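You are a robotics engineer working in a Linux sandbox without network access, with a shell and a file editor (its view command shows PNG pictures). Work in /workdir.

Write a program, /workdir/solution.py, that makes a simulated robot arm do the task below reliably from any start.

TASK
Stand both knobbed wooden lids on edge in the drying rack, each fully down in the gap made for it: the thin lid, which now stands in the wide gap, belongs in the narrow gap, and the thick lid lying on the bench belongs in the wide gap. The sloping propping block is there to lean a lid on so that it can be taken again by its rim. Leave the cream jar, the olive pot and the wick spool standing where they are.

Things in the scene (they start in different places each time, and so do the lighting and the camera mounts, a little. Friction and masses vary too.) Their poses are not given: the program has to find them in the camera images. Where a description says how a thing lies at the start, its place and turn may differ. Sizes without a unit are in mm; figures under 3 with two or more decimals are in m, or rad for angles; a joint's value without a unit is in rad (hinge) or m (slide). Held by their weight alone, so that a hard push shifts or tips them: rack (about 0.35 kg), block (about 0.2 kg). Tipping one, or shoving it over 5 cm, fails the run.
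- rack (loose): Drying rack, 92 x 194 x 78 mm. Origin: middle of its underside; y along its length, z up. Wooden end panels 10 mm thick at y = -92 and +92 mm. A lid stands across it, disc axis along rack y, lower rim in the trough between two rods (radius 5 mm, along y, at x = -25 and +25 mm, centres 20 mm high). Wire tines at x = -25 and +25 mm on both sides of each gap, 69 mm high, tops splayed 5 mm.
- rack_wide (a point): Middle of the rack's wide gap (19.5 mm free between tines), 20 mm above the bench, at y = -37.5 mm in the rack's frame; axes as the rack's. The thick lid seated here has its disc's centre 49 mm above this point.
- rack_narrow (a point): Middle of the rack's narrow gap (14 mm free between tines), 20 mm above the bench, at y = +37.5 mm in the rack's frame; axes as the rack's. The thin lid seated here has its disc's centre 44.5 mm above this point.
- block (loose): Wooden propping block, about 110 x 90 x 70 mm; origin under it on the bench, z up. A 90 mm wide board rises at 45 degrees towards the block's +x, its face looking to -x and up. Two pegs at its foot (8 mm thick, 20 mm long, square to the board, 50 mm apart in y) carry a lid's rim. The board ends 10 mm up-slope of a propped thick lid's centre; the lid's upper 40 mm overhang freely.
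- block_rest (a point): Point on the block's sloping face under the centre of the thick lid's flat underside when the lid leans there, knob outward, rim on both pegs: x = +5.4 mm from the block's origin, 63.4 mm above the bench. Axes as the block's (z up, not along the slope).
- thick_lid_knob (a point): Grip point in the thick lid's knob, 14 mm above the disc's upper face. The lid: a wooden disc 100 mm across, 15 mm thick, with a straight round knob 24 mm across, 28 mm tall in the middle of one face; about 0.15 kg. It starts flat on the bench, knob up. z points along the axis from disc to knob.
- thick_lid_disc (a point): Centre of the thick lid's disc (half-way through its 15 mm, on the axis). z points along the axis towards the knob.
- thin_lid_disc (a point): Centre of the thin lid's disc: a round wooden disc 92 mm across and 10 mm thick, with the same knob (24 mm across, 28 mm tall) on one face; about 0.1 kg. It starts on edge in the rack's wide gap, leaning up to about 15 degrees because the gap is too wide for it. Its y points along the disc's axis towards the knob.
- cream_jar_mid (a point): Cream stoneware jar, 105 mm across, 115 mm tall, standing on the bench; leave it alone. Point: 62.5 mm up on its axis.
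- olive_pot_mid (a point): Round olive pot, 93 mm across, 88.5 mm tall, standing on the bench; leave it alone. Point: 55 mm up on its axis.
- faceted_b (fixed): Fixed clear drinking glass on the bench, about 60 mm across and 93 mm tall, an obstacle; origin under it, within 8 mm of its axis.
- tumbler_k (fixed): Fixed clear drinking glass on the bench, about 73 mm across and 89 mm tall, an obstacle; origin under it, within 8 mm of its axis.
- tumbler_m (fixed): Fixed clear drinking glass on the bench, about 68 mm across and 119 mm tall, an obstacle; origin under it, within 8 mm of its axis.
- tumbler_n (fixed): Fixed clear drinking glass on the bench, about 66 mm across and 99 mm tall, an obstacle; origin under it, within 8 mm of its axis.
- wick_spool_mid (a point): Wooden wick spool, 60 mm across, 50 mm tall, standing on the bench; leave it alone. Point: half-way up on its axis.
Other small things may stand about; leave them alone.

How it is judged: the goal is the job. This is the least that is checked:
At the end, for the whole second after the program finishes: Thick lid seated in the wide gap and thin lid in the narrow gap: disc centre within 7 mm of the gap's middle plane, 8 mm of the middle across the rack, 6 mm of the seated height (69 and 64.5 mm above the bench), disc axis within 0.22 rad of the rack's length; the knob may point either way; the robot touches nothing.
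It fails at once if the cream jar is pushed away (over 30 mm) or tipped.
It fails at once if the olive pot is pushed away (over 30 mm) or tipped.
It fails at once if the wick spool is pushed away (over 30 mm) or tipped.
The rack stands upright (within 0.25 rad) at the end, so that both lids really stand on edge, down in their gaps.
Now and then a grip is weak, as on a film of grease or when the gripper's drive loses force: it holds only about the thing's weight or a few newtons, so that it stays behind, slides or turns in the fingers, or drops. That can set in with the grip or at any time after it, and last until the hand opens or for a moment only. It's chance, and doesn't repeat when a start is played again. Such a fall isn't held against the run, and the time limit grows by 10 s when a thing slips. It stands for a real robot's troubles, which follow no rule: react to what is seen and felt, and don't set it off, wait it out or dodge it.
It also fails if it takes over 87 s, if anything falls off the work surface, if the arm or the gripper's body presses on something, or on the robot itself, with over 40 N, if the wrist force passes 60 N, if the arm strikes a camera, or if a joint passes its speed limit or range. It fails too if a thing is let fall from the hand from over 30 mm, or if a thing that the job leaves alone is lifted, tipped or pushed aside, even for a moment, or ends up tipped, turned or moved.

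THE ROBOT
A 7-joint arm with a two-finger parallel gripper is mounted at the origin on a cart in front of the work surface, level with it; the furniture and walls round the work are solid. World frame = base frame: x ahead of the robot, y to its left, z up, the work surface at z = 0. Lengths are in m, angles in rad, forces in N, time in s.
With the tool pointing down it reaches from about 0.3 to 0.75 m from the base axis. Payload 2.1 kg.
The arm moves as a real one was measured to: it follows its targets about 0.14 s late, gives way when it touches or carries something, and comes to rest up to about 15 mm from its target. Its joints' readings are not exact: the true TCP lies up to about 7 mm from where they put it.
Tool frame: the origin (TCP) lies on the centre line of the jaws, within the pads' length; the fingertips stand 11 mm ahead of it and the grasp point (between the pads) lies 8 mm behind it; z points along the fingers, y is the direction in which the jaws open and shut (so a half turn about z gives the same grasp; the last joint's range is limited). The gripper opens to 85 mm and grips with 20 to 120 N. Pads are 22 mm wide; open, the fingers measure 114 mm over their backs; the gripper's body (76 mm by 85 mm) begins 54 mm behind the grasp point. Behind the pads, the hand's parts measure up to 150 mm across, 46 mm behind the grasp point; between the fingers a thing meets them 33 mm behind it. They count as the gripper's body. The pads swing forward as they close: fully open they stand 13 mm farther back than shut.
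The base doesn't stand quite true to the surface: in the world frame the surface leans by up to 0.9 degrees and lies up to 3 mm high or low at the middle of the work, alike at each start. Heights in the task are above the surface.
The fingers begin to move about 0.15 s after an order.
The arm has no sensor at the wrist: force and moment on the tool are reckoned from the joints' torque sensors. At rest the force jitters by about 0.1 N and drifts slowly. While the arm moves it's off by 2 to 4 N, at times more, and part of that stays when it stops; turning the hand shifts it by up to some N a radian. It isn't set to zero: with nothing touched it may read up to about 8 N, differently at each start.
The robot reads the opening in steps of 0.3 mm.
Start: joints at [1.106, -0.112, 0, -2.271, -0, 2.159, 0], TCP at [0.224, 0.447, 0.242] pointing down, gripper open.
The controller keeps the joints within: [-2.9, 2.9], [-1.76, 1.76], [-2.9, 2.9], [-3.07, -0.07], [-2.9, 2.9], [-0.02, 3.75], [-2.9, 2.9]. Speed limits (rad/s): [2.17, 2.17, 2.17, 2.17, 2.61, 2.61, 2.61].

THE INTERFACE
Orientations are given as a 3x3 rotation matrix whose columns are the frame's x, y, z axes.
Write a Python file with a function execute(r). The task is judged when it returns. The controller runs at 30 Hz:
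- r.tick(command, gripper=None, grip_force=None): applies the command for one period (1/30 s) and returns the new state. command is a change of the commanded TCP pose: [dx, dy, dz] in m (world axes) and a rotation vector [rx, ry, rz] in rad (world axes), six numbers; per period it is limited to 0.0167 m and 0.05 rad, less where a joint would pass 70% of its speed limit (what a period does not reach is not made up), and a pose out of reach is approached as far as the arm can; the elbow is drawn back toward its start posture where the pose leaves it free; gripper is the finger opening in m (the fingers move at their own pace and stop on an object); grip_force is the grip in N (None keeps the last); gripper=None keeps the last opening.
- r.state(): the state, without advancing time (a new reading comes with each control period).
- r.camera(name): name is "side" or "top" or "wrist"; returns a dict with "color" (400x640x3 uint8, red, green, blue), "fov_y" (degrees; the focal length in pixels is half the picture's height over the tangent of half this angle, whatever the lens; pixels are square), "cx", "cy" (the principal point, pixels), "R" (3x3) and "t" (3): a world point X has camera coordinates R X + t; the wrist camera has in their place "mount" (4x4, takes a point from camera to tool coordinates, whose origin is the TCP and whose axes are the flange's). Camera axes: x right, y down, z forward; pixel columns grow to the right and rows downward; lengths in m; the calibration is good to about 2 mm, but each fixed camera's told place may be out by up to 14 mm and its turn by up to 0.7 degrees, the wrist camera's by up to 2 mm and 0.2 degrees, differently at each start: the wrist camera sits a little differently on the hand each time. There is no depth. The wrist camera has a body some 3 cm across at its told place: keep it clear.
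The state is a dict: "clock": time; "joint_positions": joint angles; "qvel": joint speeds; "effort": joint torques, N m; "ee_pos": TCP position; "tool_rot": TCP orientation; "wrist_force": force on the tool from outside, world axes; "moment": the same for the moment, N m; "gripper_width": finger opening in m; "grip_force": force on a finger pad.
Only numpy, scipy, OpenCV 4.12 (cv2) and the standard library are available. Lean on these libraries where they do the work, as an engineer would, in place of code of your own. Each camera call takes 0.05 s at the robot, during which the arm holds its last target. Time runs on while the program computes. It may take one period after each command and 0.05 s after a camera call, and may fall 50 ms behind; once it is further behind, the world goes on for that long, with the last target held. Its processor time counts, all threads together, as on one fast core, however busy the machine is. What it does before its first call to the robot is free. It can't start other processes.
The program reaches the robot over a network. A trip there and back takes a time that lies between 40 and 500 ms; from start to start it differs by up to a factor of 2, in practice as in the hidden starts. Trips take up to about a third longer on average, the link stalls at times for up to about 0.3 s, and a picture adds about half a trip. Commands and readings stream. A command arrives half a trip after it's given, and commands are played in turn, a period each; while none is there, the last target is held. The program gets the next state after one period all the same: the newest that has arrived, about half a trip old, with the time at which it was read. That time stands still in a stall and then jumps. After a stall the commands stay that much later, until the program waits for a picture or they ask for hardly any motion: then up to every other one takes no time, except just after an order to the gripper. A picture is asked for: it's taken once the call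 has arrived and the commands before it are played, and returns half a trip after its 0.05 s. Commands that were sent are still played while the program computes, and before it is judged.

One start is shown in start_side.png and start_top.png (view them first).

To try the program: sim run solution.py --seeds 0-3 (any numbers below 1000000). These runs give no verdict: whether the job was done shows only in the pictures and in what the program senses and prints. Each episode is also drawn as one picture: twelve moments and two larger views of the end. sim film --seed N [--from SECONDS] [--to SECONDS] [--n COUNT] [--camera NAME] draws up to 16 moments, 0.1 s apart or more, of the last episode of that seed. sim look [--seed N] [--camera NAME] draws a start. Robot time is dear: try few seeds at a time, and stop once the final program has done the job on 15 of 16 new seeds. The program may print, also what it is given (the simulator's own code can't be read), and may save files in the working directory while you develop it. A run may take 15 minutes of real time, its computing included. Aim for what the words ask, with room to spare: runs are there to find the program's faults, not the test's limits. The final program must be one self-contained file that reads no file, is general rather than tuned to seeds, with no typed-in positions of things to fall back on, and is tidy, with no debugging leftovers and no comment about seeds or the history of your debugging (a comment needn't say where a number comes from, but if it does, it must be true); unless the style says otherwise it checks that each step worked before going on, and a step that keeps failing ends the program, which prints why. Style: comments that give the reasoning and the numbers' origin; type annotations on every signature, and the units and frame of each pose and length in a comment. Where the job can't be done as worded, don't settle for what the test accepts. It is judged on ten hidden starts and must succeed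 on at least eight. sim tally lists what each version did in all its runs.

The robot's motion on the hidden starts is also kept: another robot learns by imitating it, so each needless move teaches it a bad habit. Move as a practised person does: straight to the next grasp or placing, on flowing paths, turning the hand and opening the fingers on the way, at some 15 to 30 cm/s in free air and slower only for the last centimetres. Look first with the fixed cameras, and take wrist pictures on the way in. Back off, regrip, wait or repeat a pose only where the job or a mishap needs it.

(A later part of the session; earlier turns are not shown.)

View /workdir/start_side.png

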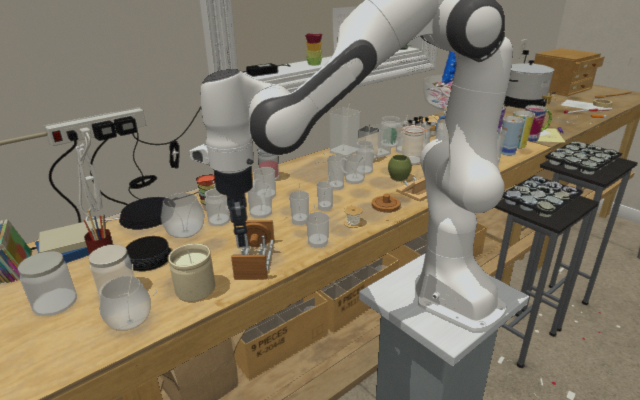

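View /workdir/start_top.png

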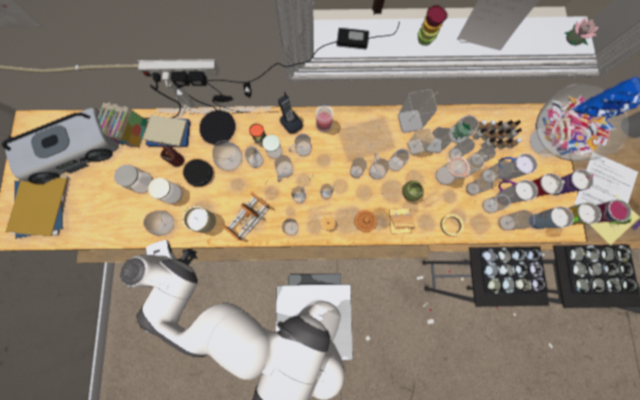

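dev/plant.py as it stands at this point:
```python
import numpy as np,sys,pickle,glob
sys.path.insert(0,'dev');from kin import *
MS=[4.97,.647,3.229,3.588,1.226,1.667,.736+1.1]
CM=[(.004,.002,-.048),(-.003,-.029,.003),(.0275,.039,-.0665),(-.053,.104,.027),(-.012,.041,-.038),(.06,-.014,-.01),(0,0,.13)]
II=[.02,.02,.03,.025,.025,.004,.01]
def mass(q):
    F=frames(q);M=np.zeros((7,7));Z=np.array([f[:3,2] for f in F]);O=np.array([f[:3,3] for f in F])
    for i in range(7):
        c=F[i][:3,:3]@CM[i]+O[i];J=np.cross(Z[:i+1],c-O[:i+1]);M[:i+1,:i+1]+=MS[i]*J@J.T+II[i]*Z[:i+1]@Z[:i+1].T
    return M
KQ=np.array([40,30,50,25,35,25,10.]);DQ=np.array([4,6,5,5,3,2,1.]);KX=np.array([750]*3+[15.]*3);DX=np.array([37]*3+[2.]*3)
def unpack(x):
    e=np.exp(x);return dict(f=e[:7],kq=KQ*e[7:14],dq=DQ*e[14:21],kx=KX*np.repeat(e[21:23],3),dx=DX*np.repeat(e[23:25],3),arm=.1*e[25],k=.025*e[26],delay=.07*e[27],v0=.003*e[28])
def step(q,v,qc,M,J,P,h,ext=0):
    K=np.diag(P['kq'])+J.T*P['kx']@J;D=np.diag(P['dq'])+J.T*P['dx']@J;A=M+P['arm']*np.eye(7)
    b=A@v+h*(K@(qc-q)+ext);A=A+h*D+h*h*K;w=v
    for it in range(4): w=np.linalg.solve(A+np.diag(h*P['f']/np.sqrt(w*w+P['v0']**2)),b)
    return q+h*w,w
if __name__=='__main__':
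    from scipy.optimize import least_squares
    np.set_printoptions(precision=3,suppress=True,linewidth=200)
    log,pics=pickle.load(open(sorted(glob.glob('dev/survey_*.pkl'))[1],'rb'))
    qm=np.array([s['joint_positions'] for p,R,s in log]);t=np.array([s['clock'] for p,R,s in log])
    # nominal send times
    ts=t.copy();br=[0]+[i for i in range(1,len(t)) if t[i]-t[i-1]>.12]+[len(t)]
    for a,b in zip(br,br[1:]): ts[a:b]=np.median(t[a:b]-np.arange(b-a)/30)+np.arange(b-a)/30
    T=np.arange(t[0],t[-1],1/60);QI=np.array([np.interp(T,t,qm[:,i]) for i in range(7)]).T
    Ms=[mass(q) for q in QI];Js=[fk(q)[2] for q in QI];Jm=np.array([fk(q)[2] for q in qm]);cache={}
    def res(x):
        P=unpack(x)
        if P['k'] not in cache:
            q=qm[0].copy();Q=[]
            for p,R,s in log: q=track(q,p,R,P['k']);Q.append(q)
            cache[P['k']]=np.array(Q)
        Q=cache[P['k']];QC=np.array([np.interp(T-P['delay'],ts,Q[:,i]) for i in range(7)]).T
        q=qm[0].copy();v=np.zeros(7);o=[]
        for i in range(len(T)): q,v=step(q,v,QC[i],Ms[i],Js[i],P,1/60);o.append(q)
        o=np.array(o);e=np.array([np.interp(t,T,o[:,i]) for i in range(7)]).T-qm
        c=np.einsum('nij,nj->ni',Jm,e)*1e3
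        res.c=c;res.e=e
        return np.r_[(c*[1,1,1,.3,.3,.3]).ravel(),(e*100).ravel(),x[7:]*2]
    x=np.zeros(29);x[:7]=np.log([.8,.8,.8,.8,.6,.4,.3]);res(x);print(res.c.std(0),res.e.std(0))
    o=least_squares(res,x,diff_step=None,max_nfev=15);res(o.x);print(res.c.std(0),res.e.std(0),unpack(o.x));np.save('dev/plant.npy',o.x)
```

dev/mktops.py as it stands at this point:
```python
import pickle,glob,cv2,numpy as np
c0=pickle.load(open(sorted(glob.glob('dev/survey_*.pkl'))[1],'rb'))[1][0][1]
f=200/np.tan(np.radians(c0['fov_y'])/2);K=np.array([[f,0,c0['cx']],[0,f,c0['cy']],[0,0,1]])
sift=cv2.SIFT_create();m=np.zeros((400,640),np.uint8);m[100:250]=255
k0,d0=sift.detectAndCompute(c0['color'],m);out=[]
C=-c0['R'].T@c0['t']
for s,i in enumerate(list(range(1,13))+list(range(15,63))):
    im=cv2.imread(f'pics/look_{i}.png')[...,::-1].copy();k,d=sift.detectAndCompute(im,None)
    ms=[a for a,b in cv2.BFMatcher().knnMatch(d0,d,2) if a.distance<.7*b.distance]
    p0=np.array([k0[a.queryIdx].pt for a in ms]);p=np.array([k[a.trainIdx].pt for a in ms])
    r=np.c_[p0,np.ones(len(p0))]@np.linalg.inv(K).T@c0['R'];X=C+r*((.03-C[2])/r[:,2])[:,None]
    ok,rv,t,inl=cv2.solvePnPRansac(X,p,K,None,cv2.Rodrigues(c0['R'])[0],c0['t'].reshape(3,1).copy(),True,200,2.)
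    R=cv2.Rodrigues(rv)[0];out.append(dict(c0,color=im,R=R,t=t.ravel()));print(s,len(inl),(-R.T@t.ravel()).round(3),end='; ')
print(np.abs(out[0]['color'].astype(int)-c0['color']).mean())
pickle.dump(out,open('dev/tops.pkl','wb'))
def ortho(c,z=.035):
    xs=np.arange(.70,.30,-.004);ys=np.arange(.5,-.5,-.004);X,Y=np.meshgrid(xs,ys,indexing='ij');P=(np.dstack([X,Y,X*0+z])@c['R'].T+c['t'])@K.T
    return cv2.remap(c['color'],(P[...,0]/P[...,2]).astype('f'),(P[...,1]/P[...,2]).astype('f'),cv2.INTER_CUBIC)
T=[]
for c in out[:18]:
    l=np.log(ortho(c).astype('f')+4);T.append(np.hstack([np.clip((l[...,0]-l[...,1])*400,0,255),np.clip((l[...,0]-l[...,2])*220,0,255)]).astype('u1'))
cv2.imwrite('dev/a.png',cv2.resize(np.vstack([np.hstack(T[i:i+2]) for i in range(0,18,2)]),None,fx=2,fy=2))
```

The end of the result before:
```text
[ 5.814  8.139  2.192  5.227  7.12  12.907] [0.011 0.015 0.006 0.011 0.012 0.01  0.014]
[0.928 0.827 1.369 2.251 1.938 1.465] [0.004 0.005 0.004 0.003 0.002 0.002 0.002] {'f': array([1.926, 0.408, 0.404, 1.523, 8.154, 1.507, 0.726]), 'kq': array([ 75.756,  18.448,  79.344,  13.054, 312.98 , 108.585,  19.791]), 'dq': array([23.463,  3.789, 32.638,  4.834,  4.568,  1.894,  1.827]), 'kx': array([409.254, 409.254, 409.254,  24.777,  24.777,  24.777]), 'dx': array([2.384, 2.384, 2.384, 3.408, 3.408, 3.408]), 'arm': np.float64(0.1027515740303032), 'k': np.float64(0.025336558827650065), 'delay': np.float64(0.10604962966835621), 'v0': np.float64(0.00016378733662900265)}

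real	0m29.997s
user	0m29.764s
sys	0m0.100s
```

```bash
cd /workdir; cat > dev/p1_geom.py <<'EOF'
"""Stand two knobbed lids on edge in their gaps of a drying rack.

The top camera gives a rough layout. Each grasp and placing is then measured with the wrist
camera on the way in, by fitting the edges of a solid model to the picture. The thin lid is
taken by its rim and moved to the narrow gap. The thick lid is taken by its knob, leant on the
block, taken again by its rim and stood in the wide gap. A lid that slips is looked for and
taken again in whatever way suits how it has come to lie.

Units are m, rad, s and N. A pose is a 4x4 matrix from a thing's frame to the world (robot
base) frame, unless its comment names another frame.
"""
from __future__ import annotations

from collections import deque
from dataclasses import dataclass, field
from itertools import product
from typing import Any, Callable, Sequence

import cv2
import numpy as np
from scipy.spatial import ConvexHull
from scipy.spatial.transform import Rotation

Array = np.ndarray
Vector = Array | Sequence[float]
UP = np.array([0.0, 0.0, 1.0])

cv2.setNumThreads(1)  # All threads' time is charged, so more of them gain nothing.


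class Mishap(Exception):
    """A step did not work; the message says how that showed."""


# ---------------------------------------------------------------------------------- geometry

def make_pose(place: Vector = (0, 0, 0), turn: Vector = (0, 0, 0)) -> Array:
    """Pose from a place (m) and a rotation vector (rad), both in the parent frame."""
    pose = np.eye(4)
    pose[:3, :3] = cv2.Rodrigues(np.array(turn, float))[0]
    pose[:3, 3] = place
    return pose


def axes_pose(place: Vector, z_axis: Vector, y_hint: Vector) -> Array:
    """Pose at a place (m) with the given z axis and its y axis as near y_hint as can be."""
    z = unit(z_axis)
    x = unit(np.cross(y_hint, z))
    pose = make_pose(place)
    pose[:3, :3] = np.column_stack([x, np.cross(z, x), z])
    return pose


def axis_pose(place: Vector, z_axis: Vector) -> Array:
    """Pose of a round thing, for which only the place (m) and the z axis matter."""
    return axes_pose(place, z_axis, np.eye(3)[np.argmin(np.abs(z_axis))])


def shifted(pose: Array, by: Vector) -> Array:
    """The pose moved by a vector (m) given in its parent frame."""
    return make_pose(by) @ pose


def carry_points(pose: Array, points: Array) -> Array:
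    """Points (m) taken from the pose's own frame to its parent frame."""
    return points @ pose[:3, :3].T + pose[:3, 3]


def difference(to: Array, start: Array) -> Array:
    """Shift (m) and rotation vector (rad), in world axes, that take one pose to another."""
    turn = Rotation.from_matrix(to[:3, :3] @ start[:3, :3].T).as_rotvec()
    return np.concatenate([to[:3, 3] - start[:3, 3], turn])


def displaced(pose: Array, by: Array) -> Array:
    """The pose after a shift (m) and a turn (rad) about its own origin, in world axes."""
    moved = make_pose(turn=by[3:]) @ pose
    moved[:3, 3] = pose[:3, 3] + by[:3]
    return moved


def unit(vector: Vector) -> Array:
    """The vector, or each row of an array, scaled to length 1."""
    return vector / np.maximum(np.linalg.norm(vector, axis=-1, keepdims=True), 1e-12)


def grid(*axes: Vector) -> Array:
    """All combinations of the axes' values, one to a row."""
    return np.stack(np.meshgrid(*axes, indexing="ij"), -1).reshape(-1, len(axes)).astype(float)


# ------------------------------------------------------------------------------ solid models

RED, PLAIN, METAL = 1.0, 0.0, -1.0  # Redder than the bench, like it, and greyer than it.


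@dataclass
class Shape:
    """Convex solids with points along their edges, in m, in the thing's own frame."""
    points: Array  # (n, 3)
    tangents: Array  # (n, 3) direction of the edge at each point
    normals: Array  # (n, 2, 3) of the two faces that meet there
    sharp: Array  # (n,) a true corner, not a facet's border on a round surface
    tone: Array  # (n,) RED, PLAIN or METAL
    planes: Array  # (m, 4) faces: normal . point + offset < 0 inside
    counts: Array  # (solids,) how many of the faces belong to each solid


def prism(outline: Array, length: float, pose: Array, tone: float) -> Shape:
    """A convex anticlockwise outline (m, in the pose's xy) drawn out evenly along its z."""
    sides = len(outline)
    corners = np.column_stack([outline, np.zeros(sides)])
    runs = np.roll(corners, -1, 0) - corners
    outward = unit(np.cross(runs, UP))
    rows = []
    for i in range(sides):
        for start, run, face, sharp in (
                (corners[i] + UP * length / 2, runs[i], UP, True),
                (corners[i] - UP * length / 2, runs[i], -UP, True),
                (corners[i] - UP * length / 2, UP * length, outward[i - 1], sides <= 6)):
            count = round(np.linalg.norm(run) / 0.005)  # A point about every 5 mm.
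            rows += [(start + run * (k + 0.5) / count, unit(run), (outward[i], face), sharp)
                     for k in range(count)]
    points, tangents, normals, sharp = map(np.array, zip(*rows))
    planes = np.vstack([np.column_stack([outward, -np.sum(outward * corners, 1)]),
                        [[0, 0, 1, -length / 2], [0, 0, -1, -length / 2]]])
    turn = pose[:3, :3].T
    return Shape(carry_points(pose, points), tangents @ turn, normals @ turn, sharp,
                 np.full(len(points), tone), planes @ np.linalg.inv(pose), np.array([sides + 2]))


def box(size: Vector, pose: Array, tone: float) -> Shape:
    """A box (m) centred on the pose."""
    outline = np.array([[1, 1], [-1, 1], [-1, -1], [1, -1]]) * np.array(size[:2]) / 2
    return prism(outline, size[2], pose, tone)


def rod(start: Vector, end: Vector, radius: float, tone: float, sides: int = 12) -> Shape:
    """A round bar between two points (m)."""
    angles = np.arange(sides) * 2 * np.pi / sides
    run = np.subtract(end, start)
    return prism(radius * np.column_stack([np.cos(angles), np.sin(angles)]),
                 np.linalg.norm(run), axis_pose(start + run / 2, run), tone)


def union(parts: Sequence[Shape]) -> Shape:
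    """Several shapes in the same frame as one."""
    return Shape(*(np.concatenate(values) for values in zip(*(vars(p).values() for p in parts))))


def hidden(shape: Shape, eye: Array, points: Array) -> Array:
    """Which points the shape hides from the eye; all in m, in the shape's frame."""
    planes = shape.planes.astype(np.float32)
    # The solids are shrunk by 0.4 mm, so that they don't hide their own edges.
    at_point = planes[:, :3] @ points.T.astype(np.float32) + planes[:, 3:] + 0.0004
    at_eye = planes[:, :3] @ eye[:, None].astype(np.float32) + planes[:, 3:]
    with np.errstate(divide="ignore", invalid="ignore"):
        crossing = at_point / (at_point - at_eye)  # Share of the way to the eye.
    firsts = np.cumsum(shape.counts) - shape.counts
    enters = np.where(at_point > 0, np.where(at_eye > 0, 2, crossing), 0)
    leaves = np.where(at_eye > 0, crossing, 1)
    return (np.maximum.reduceat(enters, firsts) < np.minimum.reduceat(leaves, firsts)).any(0)


EOF
cat > dev/p2_things.py <<'EOF'
# ------------------------------------------------------------------- the things and the hand
# Sizes are the task's, unless marked as measured; those were measured in wrist pictures.

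KNOB_RADIUS, KNOB_HEIGHT = 0.012, 0.028
TINE_TOP = 0.069  # Above the bench.
BLOCK_REST = np.array([0.0054, 0.0, 0.0634])  # Block frame.
UP_SLOPE, OFF_SLOPE = unit([1.0, 0.0, 1.0]), unit([-1.0, 0.0, 1.0])  # Block frame.
FINGERTIP = 0.011  # Ahead of the TCP when shut.
PAD_HALF_WIDTH = 0.011


@dataclass(eq=False)
class Lid:
    """A lid and its gap. Its frame: origin in the disc's centre, z towards the knob."""
    name: str
    radius: float
    thickness: float
    gap_y: float  # Middle of its gap, rack frame.
    gap_width: float
    seat_z: float  # Height of its centre when seated, rack frame.
    pose: Array = field(default_factory=make_pose)  # Where it was last seen or put.

    def __post_init__(self) -> None:
        face = UP * self.thickness / 2
        self.shape = union([rod(-face, face, self.radius, RED, 60),
                            rod(face, face + UP * KNOB_HEIGHT, KNOB_RADIUS, RED, 20)])

    def on_block(self) -> Array:
        """Its pose in the block's frame when it leans there, rim on both pegs."""
        centre = (BLOCK_REST + UP_SLOPE * (above_pegs(self.radius) - above_pegs(0.05))
                  + OFF_SLOPE * self.thickness / 2)
        return axes_pose(centre, OFF_SLOPE, (0, 1, 0))


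def above_pegs(radius: float) -> float:
    """How far up-slope (m) of the 8 mm pegs, 50 mm apart, a disc's centre comes to rest."""
    return float(np.sqrt((radius + 0.004) ** 2 - 0.025 ** 2))


def rack_shape(lids: Sequence[Lid], P=(.040,.006,.004,.003,.055,.002)) -> Shape:
    """The rack, in its own frame. The outer rods and the tines' gauge and bend are measured."""
    parts = []
    for side in (-1, 1):
        parts.append(box((0.092, 0.010, 0.078), make_pose((0, side * 0.092, 0.039)), RED))
        for x, z, radius in ((0.025, 0.020, 0.005), P[:3]):
            parts.append(rod((side * x, -0.087, z), (side * x, 0.087, z), radius, METAL))
        for lid, way in product(lids, (-1, 1)):
            x, y = side * 0.025, lid.gap_y + way * (lid.gap_width / 2 + P[3])
            parts.append(rod((x, y, 0.020), (x, y, P[4]), P[3], METAL, 8))
            parts.append(rod((x, y, P[4]), (x, y + way * 0.005, TINE_TOP+P[5]), P[3], METAL, 8))
    return union(parts)


def block_shape(P=(-.0125,.010,.010,.008,.010,.07,.11,.022)) -> Shape:
    """The block, in its own frame. Its base, post and the board's thickness are measured."""
    board_middle = BLOCK_REST - UP_SLOPE * 0.0325 - OFF_SLOPE * P[2]/2
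    parts = [box((P[6], 0.090, P[1]), make_pose((P[0], 0, P[1]/2)), PLAIN),
             box((0.085, 0.090, P[2]), axes_pose(board_middle, OFF_SLOPE, (0, 1, 0)), PLAIN),
             box((P[4], P[5], 0.046), make_pose((P[3], 0, 0.033)), PLAIN)]
    for y in (-0.025, 0.025):
        root = BLOCK_REST - UP_SLOPE * above_pegs(0.05) + (0, y, 0)
        parts.append(rod(root, root + OFF_SLOPE * P[7], 0.004, METAL))
    return union(parts)


def hand_shape(opening: float) -> Shape:
    """A slightly generous outline of the hand at an opening (m), in the tool frame."""
    half = opening / 2
    tip = FINGERTIP - 0.013 * (opening / 0.085) ** 2.5  # The pads swing back on an arc.
    parts = [box((0.076, 0.085, 0.090), make_pose((0, 0, -0.107)), PLAIN)]
    for side in (-1, 1):
        pad = [(half - .002, tip + .002), (half + .011, tip + .002), (half + .017, tip - .018), (half + .017, tip - .04), (half - .002, tip - .04)]
        links = [(half - .002, tip - .034), (half + .026, tip - .028), (0.058+half*.4, -0.058), (0.058+half*.4, -0.085), (0, -0.085), (0, -0.062)]
        for outline, width in ((pad, 0.026), (links, 0.040)):
            corners = np.array(outline) * (side, 1)
            parts.append(prism(corners[ConvexHull(corners).vertices], width,
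                               axes_pose((0, 0, 0), (1, 0, 0), UP), PLAIN))
    return union(parts)


EOF
cat > dev/p3_vision.py <<'EOF'
# ------------------------------------------------------------------------------------ vision

Placed = tuple[Shape, Array]  # A shape and its pose.


@dataclass
class Fit:
    """A fitted pose, the share of its visible edges that the picture shows, and their count."""
    pose: Array
    score: float
    count: int

    @property
    def good(self) -> bool:
        """Whether enough edges match to act on the pose."""
        return self.score > 0.5 and self.count > 25


class View:
    """A picture with its camera's pose, in which the edges of shapes are looked for."""

    def __init__(self, picture: dict[str, Any], camera: Array, cover: Sequence[Placed] = ()) -> None:
        """camera is the camera's pose; cover is what stands in the way in all of the picture."""
        self.colour = picture["color"].astype(np.float32)
        self.size = np.array(self.colour.shape[1::-1])
        self.focal = self.size[1] / 2 / np.tan(np.radians(picture["fov_y"]) / 2)
        self.centre = np.array([picture["cx"], picture["cy"]])
        self.camera, self.cover = camera, list(cover)
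        self.eye = camera[:3, 3]
        # Ratios of colours hardly change in a shadow. The added 8 quiets the noise of black.
        logs = cv2.log(self.colour + 8)
        self.redness = logs[..., 0] - logs[..., 1]  # Metal 0, bench 0.25, lids and panels 0.45.
        self.warmth = logs[..., 0] - logs[..., 2]  # Still tells wood from grey if red clips.
        self.channels = cv2.merge([self.redness, logs[..., 1], logs[..., 2]])
        self.slopes: dict[float, tuple[Array, Array]] = {}

    def project(self, points: Array) -> Array:
        """Pixels (column, row) of world points (m)."""
        local = (points - self.eye) @ self.camera[:3, :3]
        return self.focal * local[..., :2] / np.maximum(local[..., 2:], 0.01) + self.centre

    def ray(self, pixel: Vector) -> Array:
        """World direction of the line of sight through a pixel."""
        return unit(self.camera[:3, :3] @ np.append((pixel - self.centre) / self.focal, 1))

    def clear(self, points: Array, others: Sequence[Placed]) -> Array:
        """Which world points (m) are in the picture and hidden by nothing."""
        pixels = self.project(points)
        seen = np.all((pixels > 4) & (pixels < self.size - 5), 1)
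        for shape, pose in [*self.cover, *others]:
            inverse = np.linalg.inv(pose)
            seen[seen] = ~hidden(shape, carry_points(inverse, self.eye),
                                 carry_points(inverse, points[seen]))
        return seen

    def edges(self, shape: Shape, pose: Array, others: Sequence[Placed]) -> tuple[Array, ...]:
        """Visible edge points (m, shape's frame), their outward image normals and their tones.

        The tone is PLAIN for a corner inside the outline, where only the shading changes.
        """
        eye = carry_points(np.linalg.inv(pose), self.eye)
        facing = np.einsum("nij,nj->ni", shape.normals, eye - shape.points) > 0
        outline = facing[:, 0] != facing[:, 1]
        keep = np.flatnonzero(outline | (facing[:, 0] & shape.sharp))
        keep = keep[self.clear(carry_points(pose, shape.points[keep]), [(shape, pose), *others])]
        points = shape.points[keep]
        pixels, ahead, outside = self.project(carry_points(pose, np.stack([
            points, points + 0.001 * shape.tangents[keep],
            points + 0.001 * shape.normals[keep].sum(1)])))
        normals = unit((ahead - pixels)[:, ::-1] * (1, -1))
        normals *= np.sign(np.sum(normals * (outside - pixels), 1, keepdims=True))
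        return points, normals, shape.tone[keep] * outline[keep]

    def strength(self, pixels: Array, normals: Array, tones: Array, blur: float) -> Array:
        """How well an edge shows at pixels (trials, n, 2); 1 is a clear edge, and more clearer.

        An outline counts by its step in redness, which must have the right sign, and only a
        little by its step in brightness, since shadows make such steps too.
        """
        if blur not in self.slopes:
            smooth = cv2.GaussianBlur(self.channels, (0, 0), blur)
            # Scaled to give the height of a step, which the lens has blurred by about 1 px.
            scale = np.sqrt(2 * np.pi * (blur ** 2 + 1)) / 8
            self.slopes[blur] = (cv2.Sobel(smooth, -1, 1, 0, scale=scale),
                                 cv2.Sobel(smooth, -1, 0, 1, scale=scale))
        pixels, normals = pixels.astype(np.float32), normals.astype(np.float32)
        across, down = (cv2.remap(s, pixels, None, cv2.INTER_LINEAR) for s in self.slopes[blur])
        red, green, blue = np.moveaxis(across * normals[:, :1] + down * normals[:, 1:], -1, 0)
        shading = np.hypot(green, blue)
        shading /= shading + 0.2
        return np.where(tones == PLAIN, shading + np.abs(red) / 0.08,
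                        np.maximum(-tones * red, 0) / 0.16 + 0.4 * shading)

    def search(self, shape: Shape, poses: Sequence[Array], shifts: Array,
               others: Sequence[Placed] = (), blur: float = 2.0) -> list[Fit]:
        """For each pose the best of the shifts (m, world axes), the best pose first."""
        found = []
        for pose in poses:
            points, normals, tones = self.edges(shape, pose, others)
            if len(points) < 20:
                continue
            some = slice(None, None, len(points) // 150 + 1)
            pixels = self.project(carry_points(pose, points[some]) + shifts[:, None])
            scores = np.minimum(self.strength(pixels, normals[some], tones[some], blur), 1).mean(1)
            found.append(Fit(shifted(pose, shifts[scores.argmax()]), scores.max(), len(points)))
        return sorted(found, key=lambda fit: -fit.score)

    def refine(self, shape: Shape, guess: Array, spread: Vector,
               others: Sequence[Placed] = ()) -> Fit:
        """Pull the shape's edges onto the picture's by robust least squares.

        spread is the guess's expected error along (m) and about (rad) the shape's own axes.
        """
        change, pose = np.zeros(6), guess
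        stiffness = np.diag(1 / np.square(spread))
        for step, reach in enumerate((7, 5, 4, 3, 2, 2)):  # px to either side of an edge.
            if step % 3 == 0:
                points, normals, tones = self.edges(shape, pose, others)
                if len(points) < 10:
                    return Fit(guess, 0.0, len(points))
            offsets = np.arange(-reach, reach + 0.1, 0.25)[:, None]
            world = carry_points(pose, points)
            pixels = self.project(world)
            profile = self.strength(pixels + offsets[..., None] * normals, normals, tones, 0.7)
            peaks = np.argmax(profile * np.exp(-0.5 * (offsets / (1.5 * reach)) ** 2), 0)
            misses = offsets[peaks, 0]
            clarity = np.minimum(profile[peaks, np.arange(len(peaks))], 1)
            # Neighbouring points share their errors, so each counts as good to only 2 px.
            weights = clarity ** 2 * (1 - np.minimum(np.abs(misses) / reach, 1) ** 2) ** 2 / 2 ** 2
            pulls = np.stack([np.sum((self.project(world + 1e-4 * axis) - pixels) * normals, 1)
                              for axis in pose[:3, :3].T], 1) / 1e-4
            jacobian = np.hstack([pulls, np.cross(points, pulls)])
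            change += np.linalg.solve(jacobian.T * weights @ jacobian + stiffness,
                                      jacobian.T @ (weights * misses) - stiffness @ change)
            pose = guess @ make_pose(change[:3], change[3:])
        return Fit(pose, float(np.mean(clarity * (np.abs(misses) < 1.5))), len(points))

    def locate(self, shape: Shape, poses: Sequence[Array], shifts: Array, spread: Vector,
               others: Sequence[Placed] = (), tries: int = 1) -> Fit:
        """Search, refine the few best finds, and keep the one that then matches best."""
        fits = [self.refine(shape, found.pose, spread, others)
                for found in self.search(shape, poses, shifts, others)[:tries]]
        return max(fits, key=lambda fit: fit.score, default=Fit(poses[0], 0.0, 0))


def level_shifts(reach: float, step: float = 0.003) -> Array:
    """A square grid of level shifts (m, world axes)."""
    steps = np.arange(-round(reach / step), round(reach / step) + 1) * step
    return grid(steps, steps, [0])


def turned(pose: Array, axis: Vector, angles: Vector) -> list[Array]:
    """The pose turned by each angle (rad) about an axis of its own frame."""
    return [pose @ make_pose(turn=np.multiply(axis, angle)) for angle in angles]


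class Plan:
    """The top picture redrawn as a map, 40 mm above the bench (the things' middle height)."""
    CELL = 0.004  # m; about one pixel of the picture.
    CORNER = np.array([0.2, -0.7])  # World x, y (m) of cell (0, 0). The map spans the reach.
    CELLS = (150, 350)

    def __init__(self, picture: dict[str, Any]) -> None:
        to_camera = make_pose(picture["t"])
        to_camera[:3, :3] = picture["R"]
        self.view = View(picture, np.linalg.inv(to_camera))
        self.corner = self.CORNER.copy()
        places = grid(*map(np.arange, self.CELLS)) * self.CELL + self.corner
        pixels = self.view.project(np.column_stack([places, np.full(len(places), 0.04)]))
        warmth = cv2.remap(self.view.warmth, pixels.reshape(*self.CELLS, 2).astype(np.float32),
                           None, cv2.INTER_CUBIC)
        # Scaled so that grey is 0, the bench 1 and red wood about 1.4, whatever the light.
        self.warmth = warmth / np.median(warmth[warmth > 0.55])
        wood = cv2.morphologyEx(np.uint8(self.warmth > 0.7), cv2.MORPH_OPEN, np.ones((7, 7)))
        bench = cv2.fillConvexPoly(np.zeros_like(wood), cv2.convexHull(cv2.findNonZero(wood)), 1)
        # Glasses, jars and the rack are much greyer than the bench, and than its stains.
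        grey = cv2.morphologyEx(np.uint8(self.warmth < 0.5) & bench, cv2.MORPH_OPEN, np.ones((3, 3)))
        self.room = cv2.distanceTransform(1 - grey, cv2.DIST_L2, 3) * self.CELL

    def clearance(self, points: Array) -> Array:
        """Level distance (m) from world points (m) to the nearest glass, jar or the like."""
        cells = np.rint((points[..., :2] - self.corner) / self.CELL).astype(int)
        cells = np.clip(cells, 0, np.array(self.CELLS) - 1)
        return self.room[cells[..., 0], cells[..., 1]]

    def matches(self, paint: Callable[[Array, Array], Array], reach: float, yaws: Vector,
                count: int) -> list[Array]:
        """Poses on the bench where the map best correlates with a pattern, the best first.

        paint gives the pattern's warmth at x, y (m, the thing's frame), out to reach (m).
        """
        half = round(reach / self.CELL)
        x, y = np.mgrid[-half:half + 1, -half:half + 1] * self.CELL
        scores = []
        for yaw in yaws:
            cos, sin = np.cos(yaw), np.sin(yaw)
            pattern = cv2.GaussianBlur(np.float32(paint(cos * x + sin * y, cos * y - sin * x)), (0, 0), 1)
            scores.append(cv2.matchTemplate(self.warmth, pattern, cv2.TM_CCOEFF_NORMED))
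        best, poses = np.max(scores, 0), []
        for _ in range(count):
            column, row = cv2.minMaxLoc(best)[3]
            place = (np.array([row, column]) + half) * self.CELL + self.corner
            yaw = yaws[np.argmax([score[row, column] for score in scores])]
            poses.append(make_pose((*place, 0), UP * yaw))
            cv2.circle(best, (column, row), 8, -1, -1)
        return poses

    def find(self, shape: Shape, poses: Sequence[Array], what: str) -> Array:
        """The candidate pose near which the shape's edges show best in the top picture."""
        found = self.view.search(shape, poses, level_shifts(0.009), blur=0.7)
        if not found or found[0].score < 0.3:
            raise Mishap(f"the top camera does not show the {what}")
        self.dbg=found
        return found[0].pose


def rack_pattern(x: Array, y: Array) -> Array:
    """Warmth of the rack from above (m, rack frame): red panels with grey rods between."""
    rods = (np.abs(y) < 0.087) & (np.abs(np.abs(x) - 0.032) < 0.012)
    panels = (np.abs(x) < 0.046) & (np.abs(np.abs(y) - 0.092) < 0.009)
    return 1 - 0.7 * rods + 0.6 * panels


def peg_pattern(x: Array, y: Array) -> Array:
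    """Warmth round the block's pegs (m, from between them); the rest looks like the bench."""
    return 1 - np.exp(-(x / 0.009) ** 2 - ((np.abs(y) - 0.025) / 0.004) ** 2)


def disc_pattern(x: Array, y: Array) -> Array:
    """Warmth of the thick lid lying flat (m, from its centre)."""
    return 1 + 0.4 * (np.hypot(x, y) < 0.05)


EOF
cat > dev/common.py <<'EOF'
import sys,pickle,glob,time,cv2,numpy as np
sys.path.insert(0,'/workdir');np.set_printoptions(precision=4,suppress=True,linewidth=200)
import solution as S
from solution import *
def tool(s):
    T=np.eye(4);T[:3,:3]=s['tool_rot'];T[:3,3]=s['ee_pos'];return T
def wview(c,s): return View(c,tool(s)@c['mount'],[(hand_shape(s['gripper_width']),tool(s))])
def draw(v,items,k=2,cols=((0,255,0),(255,0,255),(255,255,0),(0,255,255))):
    im=cv2.resize(v.colour.astype('u1')[...,::-1],None,fx=k,fy=k,interpolation=cv2.INTER_CUBIC)
    for i,(sh,T) in enumerate(items):
        p,n,t=v.edges(sh,T,[x for j,x in enumerate(items) if j!=i])
        for u in v.project(carry_points(T,p)): cv2.circle(im,tuple(np.rint(((u+.5)*k-.5)*16).astype(int).tolist()),int(7*k**.7),cols[i%4],-1,cv2.LINE_AA,4)
    return im
def tile(ims,n):
    ims=list(ims)+[ims[0]*0]*(-len(ims)%n);return np.vstack([np.hstack(ims[i:i+n]) for i in range(0,len(ims),n)])
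thin=Lid('thin',.046,.01,.0375,.014,.0645);thick=Lid('thick',.05,.015,-.0375,.0195,.069)
EOF
cat > dev/ttop.py <<'EOF'
from common import *
RS=rack_shape([thin,thick]);BS=block_shape();ims=[];out=[]
for i,c in enumerate(pickle.load(open('dev/tops.pkl','rb'))):
    t=time.process_time();P=Plan(c)
    rk=P.matches(rack_pattern,.108,np.arange(0,np.pi,np.pi/18),2)
    rack=P.find(RS,[q for p in rk for q in turned(p,UP,(-.07,0,.07))],'rack');s1=[round(f.score,2) for f in P.dbg]
    st=[rack@axis_pose((0,y,.0645),(0,w,0)) for y in (-.0375,.0375) for w in(-1,1)]
    tn=P.find(thin.shape,st,'thin');s4=[round(f.score,2) for f in P.dbg]
    lid=P.find(thick.shape,[shifted(p,UP*.0075) for p in P.matches(disc_pattern,.06,[0],3)],'lid');s2=[round(f.score,2) for f in P.dbg]
    pg=P.matches(peg_pattern,.036,np.arange(0,np.pi,np.pi/18),3)
    cands=[q@make_pose((.036,0,0)) for p in pg for q in turned(p,UP,(0,np.pi))]
    blk=P.find(BS,cands,'block');s3=[round(f.score,2) for f in P.dbg]
    which=np.argmin([np.linalg.norm((q-blk)[:3]) for q in cands])
    print(i,round(time.process_time()-t,2),*map(str,s1[::3]),'|',*map(str,s4),'|',*map(str,s2),'|',*map(str,s3[:3]),which,blk[:2,3],round(np.degrees(np.arctan2(-blk[1,0],-blk[0,0]))),rack[:2,3],lid[:2,3])
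    out.append((rack,tn,lid,blk))
    ims.append(draw(P.view,[(RS,rack),(thin.shape,tn),(thick.shape,lid),(BS,blk)],2)[2*160:2*260,2*195:2*450])
cv2.imwrite('dev/a.png',tile(ims,4));pickle.dump(out,open('dev/layouts.pkl','wb'))
EOF
cat dev/p[1-9]_*.py > solution.py; export OMP_NUM_THREADS=1; python3 dev/ttop.py
```

```text
0 0.13 0.64 0.15 | 0.79 0.77 0.46 0.43 | 0.77 0.36 0.34 | 0.95 0.77 0.75 5 [ 0.4783 -0.3435] 100 [ 0.482 -0.372] [ 0.504 -0.163]
1 0.09 0.68 0.46 | 0.79 0.68 0.44 0.42 | 0.78 0.44 0.41 | 0.87 0.86 0.65 4 [0.5743 0.4288] -110 [0.548 0.341] [ 0.539 -0.188]
2 0.08 0.63 0.19 | 0.94 0.8 0.48 0.43 | 0.76 0.4 0.37 | 0.95 0.82 0.81 5 [ 0.525  -0.3352] 120 [ 0.543 -0.357] [ 0.514 -0.156]
3 0.08 0.59 0.41 | 0.78 0.7 0.42 0.4 | 0.75 0.44 0.26 | 0.87 0.7 0.68 2 [ 0.473  -0.4188] -60 [ 0.453 -0.381] [ 0.44  -0.159]
4 0.08 0.67 0.44 | 0.9 0.85 0.35 0.33 | 0.81 0.41 0.37 | 0.83 0.62 0.61 0 [ 0.5025 -0.3027] -10 [0.506 0.267] [ 0.419 -0.168]
5 0.11 0.69 0.46 | 0.91 0.75 0.38 0.35 | 0.77 0.45 0.44 | 0.77 0.59 0.59 0 [0.5438 0.246 ] -30 [ 0.448 -0.429] [ 0.444 -0.104]
6 0.11 0.62 0.47 | 0.82 0.74 0.36 0.35 | 0.78 0.43 0.26 | 0.77 0.55 0.47 0 [0.5305 0.2733] -10 [ 0.473 -0.428] [ 0.485 -0.2  ]
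7 0.11 0.7 0.5 | 0.89 0.71 0.38 0.35 | 0.8 0.5 0.26 | 0.89 0.83 0.77 4 [0.467 0.387] -180 [0.504 0.377] [ 0.453 -0.2  ]
8 0.11 0.73 0.53 | 0.9 0.82 0.32 0.32 | 0.81 0.38 0.26 | 0.91 0.76 0.66 0 [0.3915 0.2183] -10 [ 0.488 -0.373] [ 0.511 -0.228]
9 0.11 0.71 0.55 | 0.87 0.8 0.42 0.41 | 0.79 0.39 0.26 | 0.79 0.79 0.58 4 [ 0.5117 -0.2955] -80 [ 0.483 -0.31 ] [ 0.473 -0.159]
10 0.11 0.65 0.4 | 0.78 0.68 0.24 0.24 | 0.76 0.39 0.37 | 0.73 0.54 0.5 1 [ 0.5172 -0.4123] 20 [0.455 0.31 ] [ 0.451 -0.241]
11 0.11 0.67 0.27 | 0.82 0.73 0.4 0.4 | 0.76 0.44 0.27 | 0.79 0.75 0.61 0 [ 0.3992 -0.3437] -20 [0.531 0.227] [ 0.447 -0.136]
12 0.11 0.68 0.35 | 0.9 0.75 0.39 0.34 | 0.75 0.35 0.28 | 0.85 0.69 0.64 5 [0.5147 0.2752] 70 [0.548 0.266] [ 0.407 -0.116]
13 0.12 0.66 0.46 | 0.91 0.77 0.39 0.33 | 0.74 0.4 0.4 | 0.78 0.68 0.62 3 [0.4333 0.2985] 100 [0.464 0.306] [ 0.438 -0.052]
14 0.11 0.65 0.32 | 0.8 0.74 0.38 0.37 | 0.76 0.37 0.27 | 0.73 0.53 0.51 1 [ 0.3845 -0.4503] 10 [0.523 0.235] [ 0.46  -0.232]
15 0.08 0.68 0.47 | 0.81 0.71 0.35 0.33 | 0.77 0.38 0.37 | 0.78 0.62 0.58 1 [ 0.485 -0.283] 0 [0.431 0.304] [ 0.431 -0.096]
16 0.08 0.68 0.35 | 0.96 0.86 0.5 0.48 | 0.8 0.41 0.36 | 0.74 0.55 0.52 1 [ 0.4055 -0.3333] 10 [0.527 0.295] [ 0.457 -0.159]
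17 0.08 0.58 0.43 | 0.7 0.7 0.46 0.44 | 0.74 0.34 0.24 | 0.85 0.69 0.66 5 [0.5034 0.3349] 40 [0.477 0.311] [ 0.527 -0.206]
18 0.08 0.7 0.47 | 0.84 0.73 0.36 0.34 | 0.74 0.34 0.32 | 0.62 0.59 0.47 0 [ 0.3925 -0.4537] -10 [0.506 0.355] [ 0.426 -0.224]
19 0.08 0.65 0.45 | 0.82 0.73 0.34 0.34 | 0.77 0.39 0.26 | 0.83 0.6 0.54 1 [ 0.4605 -0.3533] 10 [0.458 0.323] [ 0.435 -0.145]
20 0.09 0.58 0.42 | 0.65 0.6 0.4 0.33 | 0.77 0.35 0.21 | 0.77 0.76 0.74 2 [ 0.4597 -0.4455] -80 [ 0.452 -0.409] [ 0.431 -0.057]
21 0.09 0.61 0.18 | 0.9 0.76 0.48 0.45 | 0.76 0.41 0.36 | 0.68 0.47 0.42 0 [0.5058 0.24  ] -30 [ 0.475 -0.356] [ 0.426 -0.125]
22 0.08 0.69 0.53 | 0.87 0.79 0.36 0.32 | 0.78 0.46 0.38 | 0.77 0.63 0.59 1 [ 0.5032 -0.4203] 20 [0.491 0.266] [ 0.511 -0.268]
23 0.1 0.64 0.26 | 0.88 0.85 0.29 0.29 | 0.75 0.37 0.26 | 0.56 0.5 0.49 1 [ 0.4988 -0.4383] 160 [0.494 0.263] [ 0.452 -0.25 ]
24 0.1 0.62 0.42 | 0.77 0.69 0.42 0.39 | 0.77 0.4 0.39 | 0.84 0.83 0.74 1 [0.534 0.364] 0 [ 0.471 -0.317] [ 0.441 -0.103]
25 0.1 0.61 0.15 | 0.86 0.77 0.33 0.31 | 0.79 0.4 0.4 | 0.78 0.61 0.59 1 [0.5555 0.2567] 10 [ 0.522 -0.43 ] [ 0.471 -0.158]
26 0.09 0.67 0.49 | 0.87 0.81 0.37 0.31 | 0.73 0.34 0.25 | 0.78 0.56 0.56 5 [0.5647 0.2372] 70 [0.529 0.25 ] [ 0.434 -0.131]
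27 0.1 0.67 0.48 | 0.96 0.82 0.45 0.4 | 0.77 0.39 0.29 | 0.89 0.75 0.61 5 [0.453  0.2788] 120 [0.481 0.302] [ 0.412 -0.116]
28 0.1 0.65 0.33 | 0.86 0.77 0.4 0.39 | 0.77 0.42 0.41 | 0.67 0.53 0.49 1 [ 0.4475 -0.4613] 10 [0.422 0.284] [ 0.436 -0.068]
29 0.1 0.66 0.27 | 0.8 0.74 0.39 0.35 | 0.77 0.41 0.27 | 0.93 0.76 0.72 4 [0.4525 0.3943] -170 [0.484 0.397] [ 0.406 -0.172]
30 0.1 0.67 0.48 | 0.82 0.77 0.46 0.42 | 0.77 0.41 0.27 | 0.86 0.84 0.65 4 [ 0.479  -0.3858] -60 [ 0.449 -0.352] [ 0.429 -0.134]
31 0.09 0.61 0.46 | 0.8 0.77 0.46 0.46 | 0.81 0.38 0.23 | 0.86 0.77 0.69 5 [0.4155 0.2647] 170 [0.423 0.303] [ 0.425 -0.081]
32 0.1 0.68 0.2 | 0.72 0.66 0.43 0.39 | 0.78 0.45 0.38 | 0.72 0.6 0.53 1 [0.5402 0.3497] 20 [ 0.523 -0.421] [ 0.476 -0.185]
33 0.11 0.69 0.48 | 0.92 0.77 0.4 0.39 | 0.76 0.42 0.37 | 0.7 0.61 0.57 1 [ 0.433 -0.475] 0 [0.456 0.223] [ 0.481 -0.258]
34 0.11 0.66 0.5 | 0.78 0.69 0.4 0.4 | 0.78 0.39 0.34 | 0.88 0.81 0.77 2 [ 0.5018 -0.467 ] -30 [ 0.47  -0.443] [ 0.477 -0.287]
35 0.09 0.63 0.43 | 0.91 0.74 0.39 0.34 | 0.73 0.36 0.27 | 0.83 0.67 0.62 4 [ 0.5232 -0.3507] -20 [ 0.514 -0.387] [ 0.467 -0.133]
36 0.08 0.6 0.43 | 0.88 0.76 0.46 0.45 | 0.79 0.33 0.32 | 0.61 0.55 0.52 1 [ 0.4555 -0.4313] 10 [0.504 0.249] [ 0.508 -0.223]
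37 0.08 0.67 0.16 | 0.86 0.81 0.37 0.35 | 0.75 0.41 0.4 | 0.66 0.45 0.45 0 [0.5535 0.2503] -10 [ 0.445 -0.327] [ 0.439 -0.142]
38 0.08 0.63 0.42 | 0.76 0.69 0.36 0.34 | 0.77 0.4 0.25 | 0.74 0.59 0.52 0 [ 0.3935 -0.4647] -10 [0.49  0.279] [ 0.489 -0.163]
39 0.07 0.72 0.24 | 0.9 0.73 0.39 0.39 | 0.75 0.41 0.35 | 0.76 0.58 0.56 0 [0.4765 0.2083] -10 [ 0.487 -0.422] [ 0.525 -0.266]
40 0.08 0.6 0.14 | 0.93 0.79 0.44 0.44 | 0.76 0.38 0.26 | 0.64 0.54 0.48 1 [0.565 0.235] 0 [ 0.42  -0.384] [ 0.515 -0.295]
41 0.08 0.69 0.48 | 0.8 0.71 0.39 0.38 | 0.73 0.33 0.22 | 0.89 0.83 0.69 3 [0.5178 0.365 ] 30 [0.481 0.351] [ 0.437 -0.087]
42 0.1 0.66 0.49 | 0.82 0.75 0.39 0.38 | 0.77 0.42 0.25 | 0.63 0.48 0.47 1 [0.5112 0.2647] 20 [ 0.477 -0.315] [ 0.437 -0.04 ]
43 0.11 0.68 0.24 | 0.86 0.76 0.35 0.3 | 0.75 0.35 0.28 | 0.77 0.64 0.6 0 [0.4605 0.2633] -10 [ 0.479 -0.302] [ 0.437 -0.091]
44 0.11 0.65 0.18 | 0.92 0.8 0.45 0.41 | 0.78 0.5 0.29 | 0.83 0.65 0.59 4 [ 0.4915 -0.3207] -10 [ 0.494 -0.352] [ 0.451 -0.146]
45 0.11 0.7 0.47 | 0.81 0.76 0.35 0.35 | 0.76 0.38 0.27 | 0.85 0.8 0.76 3 [0.5952 0.2627] 20 [0.56  0.251] [ 0.435 -0.116]
46 0.11 0.65 0.5 | 0.79 0.71 0.44 0.43 | 0.75 0.4 0.27 | 0.9 0.85 0.82 2 [ 0.4859 -0.4214] -50 [ 0.453 -0.392] [ 0.492 -0.16 ]
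47 0.11 0.7 0.48 | 0.87 0.79 0.33 0.31 | 0.77 0.41 0.38 | 0.67 0.5 0.45 1 [ 0.4775 -0.4173] 10 [0.521 0.28 ] [ 0.423 -0.172]
48 0.08 0.73 0.5 | 0.89 0.83 0.41 0.39 | 0.77 0.47 0.24 | 0.9 0.81 0.71 4 [ 0.5112 -0.4227] -20 [ 0.473 -0.41 ] [ 0.389 -0.16 ]
49 0.07 0.63 0.42 | 0.87 0.69 0.33 0.3 | 0.77 0.42 0.33 | 0.78 0.51 0.49 1 [ 0.5478 -0.43  ] 30 [0.482 0.282] [ 0.479 -0.194]
50 0.08 0.69 0.5 | 0.82 0.78 0.46 0.4 | 0.74 0.36 0.25 | 0.52 0.45 0.42 0 [ 0.4055 -0.4197] -10 [0.543 0.282] [ 0.407 -0.202]
51 0.09 0.71 0.5 | 0.95 0.78 0.43 0.4 | 0.76 0.42 0.26 | 0.8 0.77 0.64 4 [ 0.4652 -0.41  ] -150 [0.496 0.39 ] [ 0.491 -0.216]
52 0.08 0.64 0.46 | 0.79 0.73 0.37 0.37 | 0.75 0.36 0.27 | 0.84 0.77 0.74 3 [0.386 0.389] 90 [0.395 0.352] [ 0.436 -0.029]
53 0.08 0.67 0.47 | 0.94 0.82 0.43 0.38 | 0.78 0.42 0.4 | 0.67 0.52 0.46 1 [0.5   0.225] 0 [ 0.485 -0.43 ] [ 0.436 -0.115]
54 0.08 0.61 0.26 | 0.74 0.72 0.42 0.39 | 0.76 0.27 0.23 | 0.63 0.48 0.48 0 [ 0.5442 -0.4687] -20 [0.438 0.379] [ 0.445 -0.088]
55 0.08 0.71 0.31 | 0.95 0.81 0.43 0.38 | 0.79 0.46 0.29 | 0.84 0.79 0.72 2 [ 0.4973 -0.4475] -100 [ 0.528 -0.457] [ 0.445 -0.115]
56 0.07 0.74 0.48 | 0.87 0.84 0.36 0.33 | 0.8 0.45 0.3 | 0.8 0.78 0.57 1 [0.496 0.292] 0 [ 0.449 -0.382] [ 0.511 -0.252]
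57 0.1 0.69 0.15 | 0.88 0.8 0.33 0.33 | 0.78 0.4 0.26 | 0.68 0.6 0.56 1 [0.5165 0.1737] 10 [ 0.466 -0.41 ] [ 0.46  -0.131]
58 0.07 0.64 0.13 | 0.77 0.69 0.44 0.38 | 0.76 0.34 0.24 | 0.84 0.62 0.55 2 [ 0.4213 -0.2815] -100 [ 0.457 -0.299] [ 0.554 -0.182]
59 0.07 0.65 0.22 | 0.91 0.79 0.44 0.43 | 0.74 0.32 0.23 | 0.63 0.6 0.49 1 [ 0.5438 -0.39  ] 30 [0.496 0.419] [ 0.413 -0.14 ]
```

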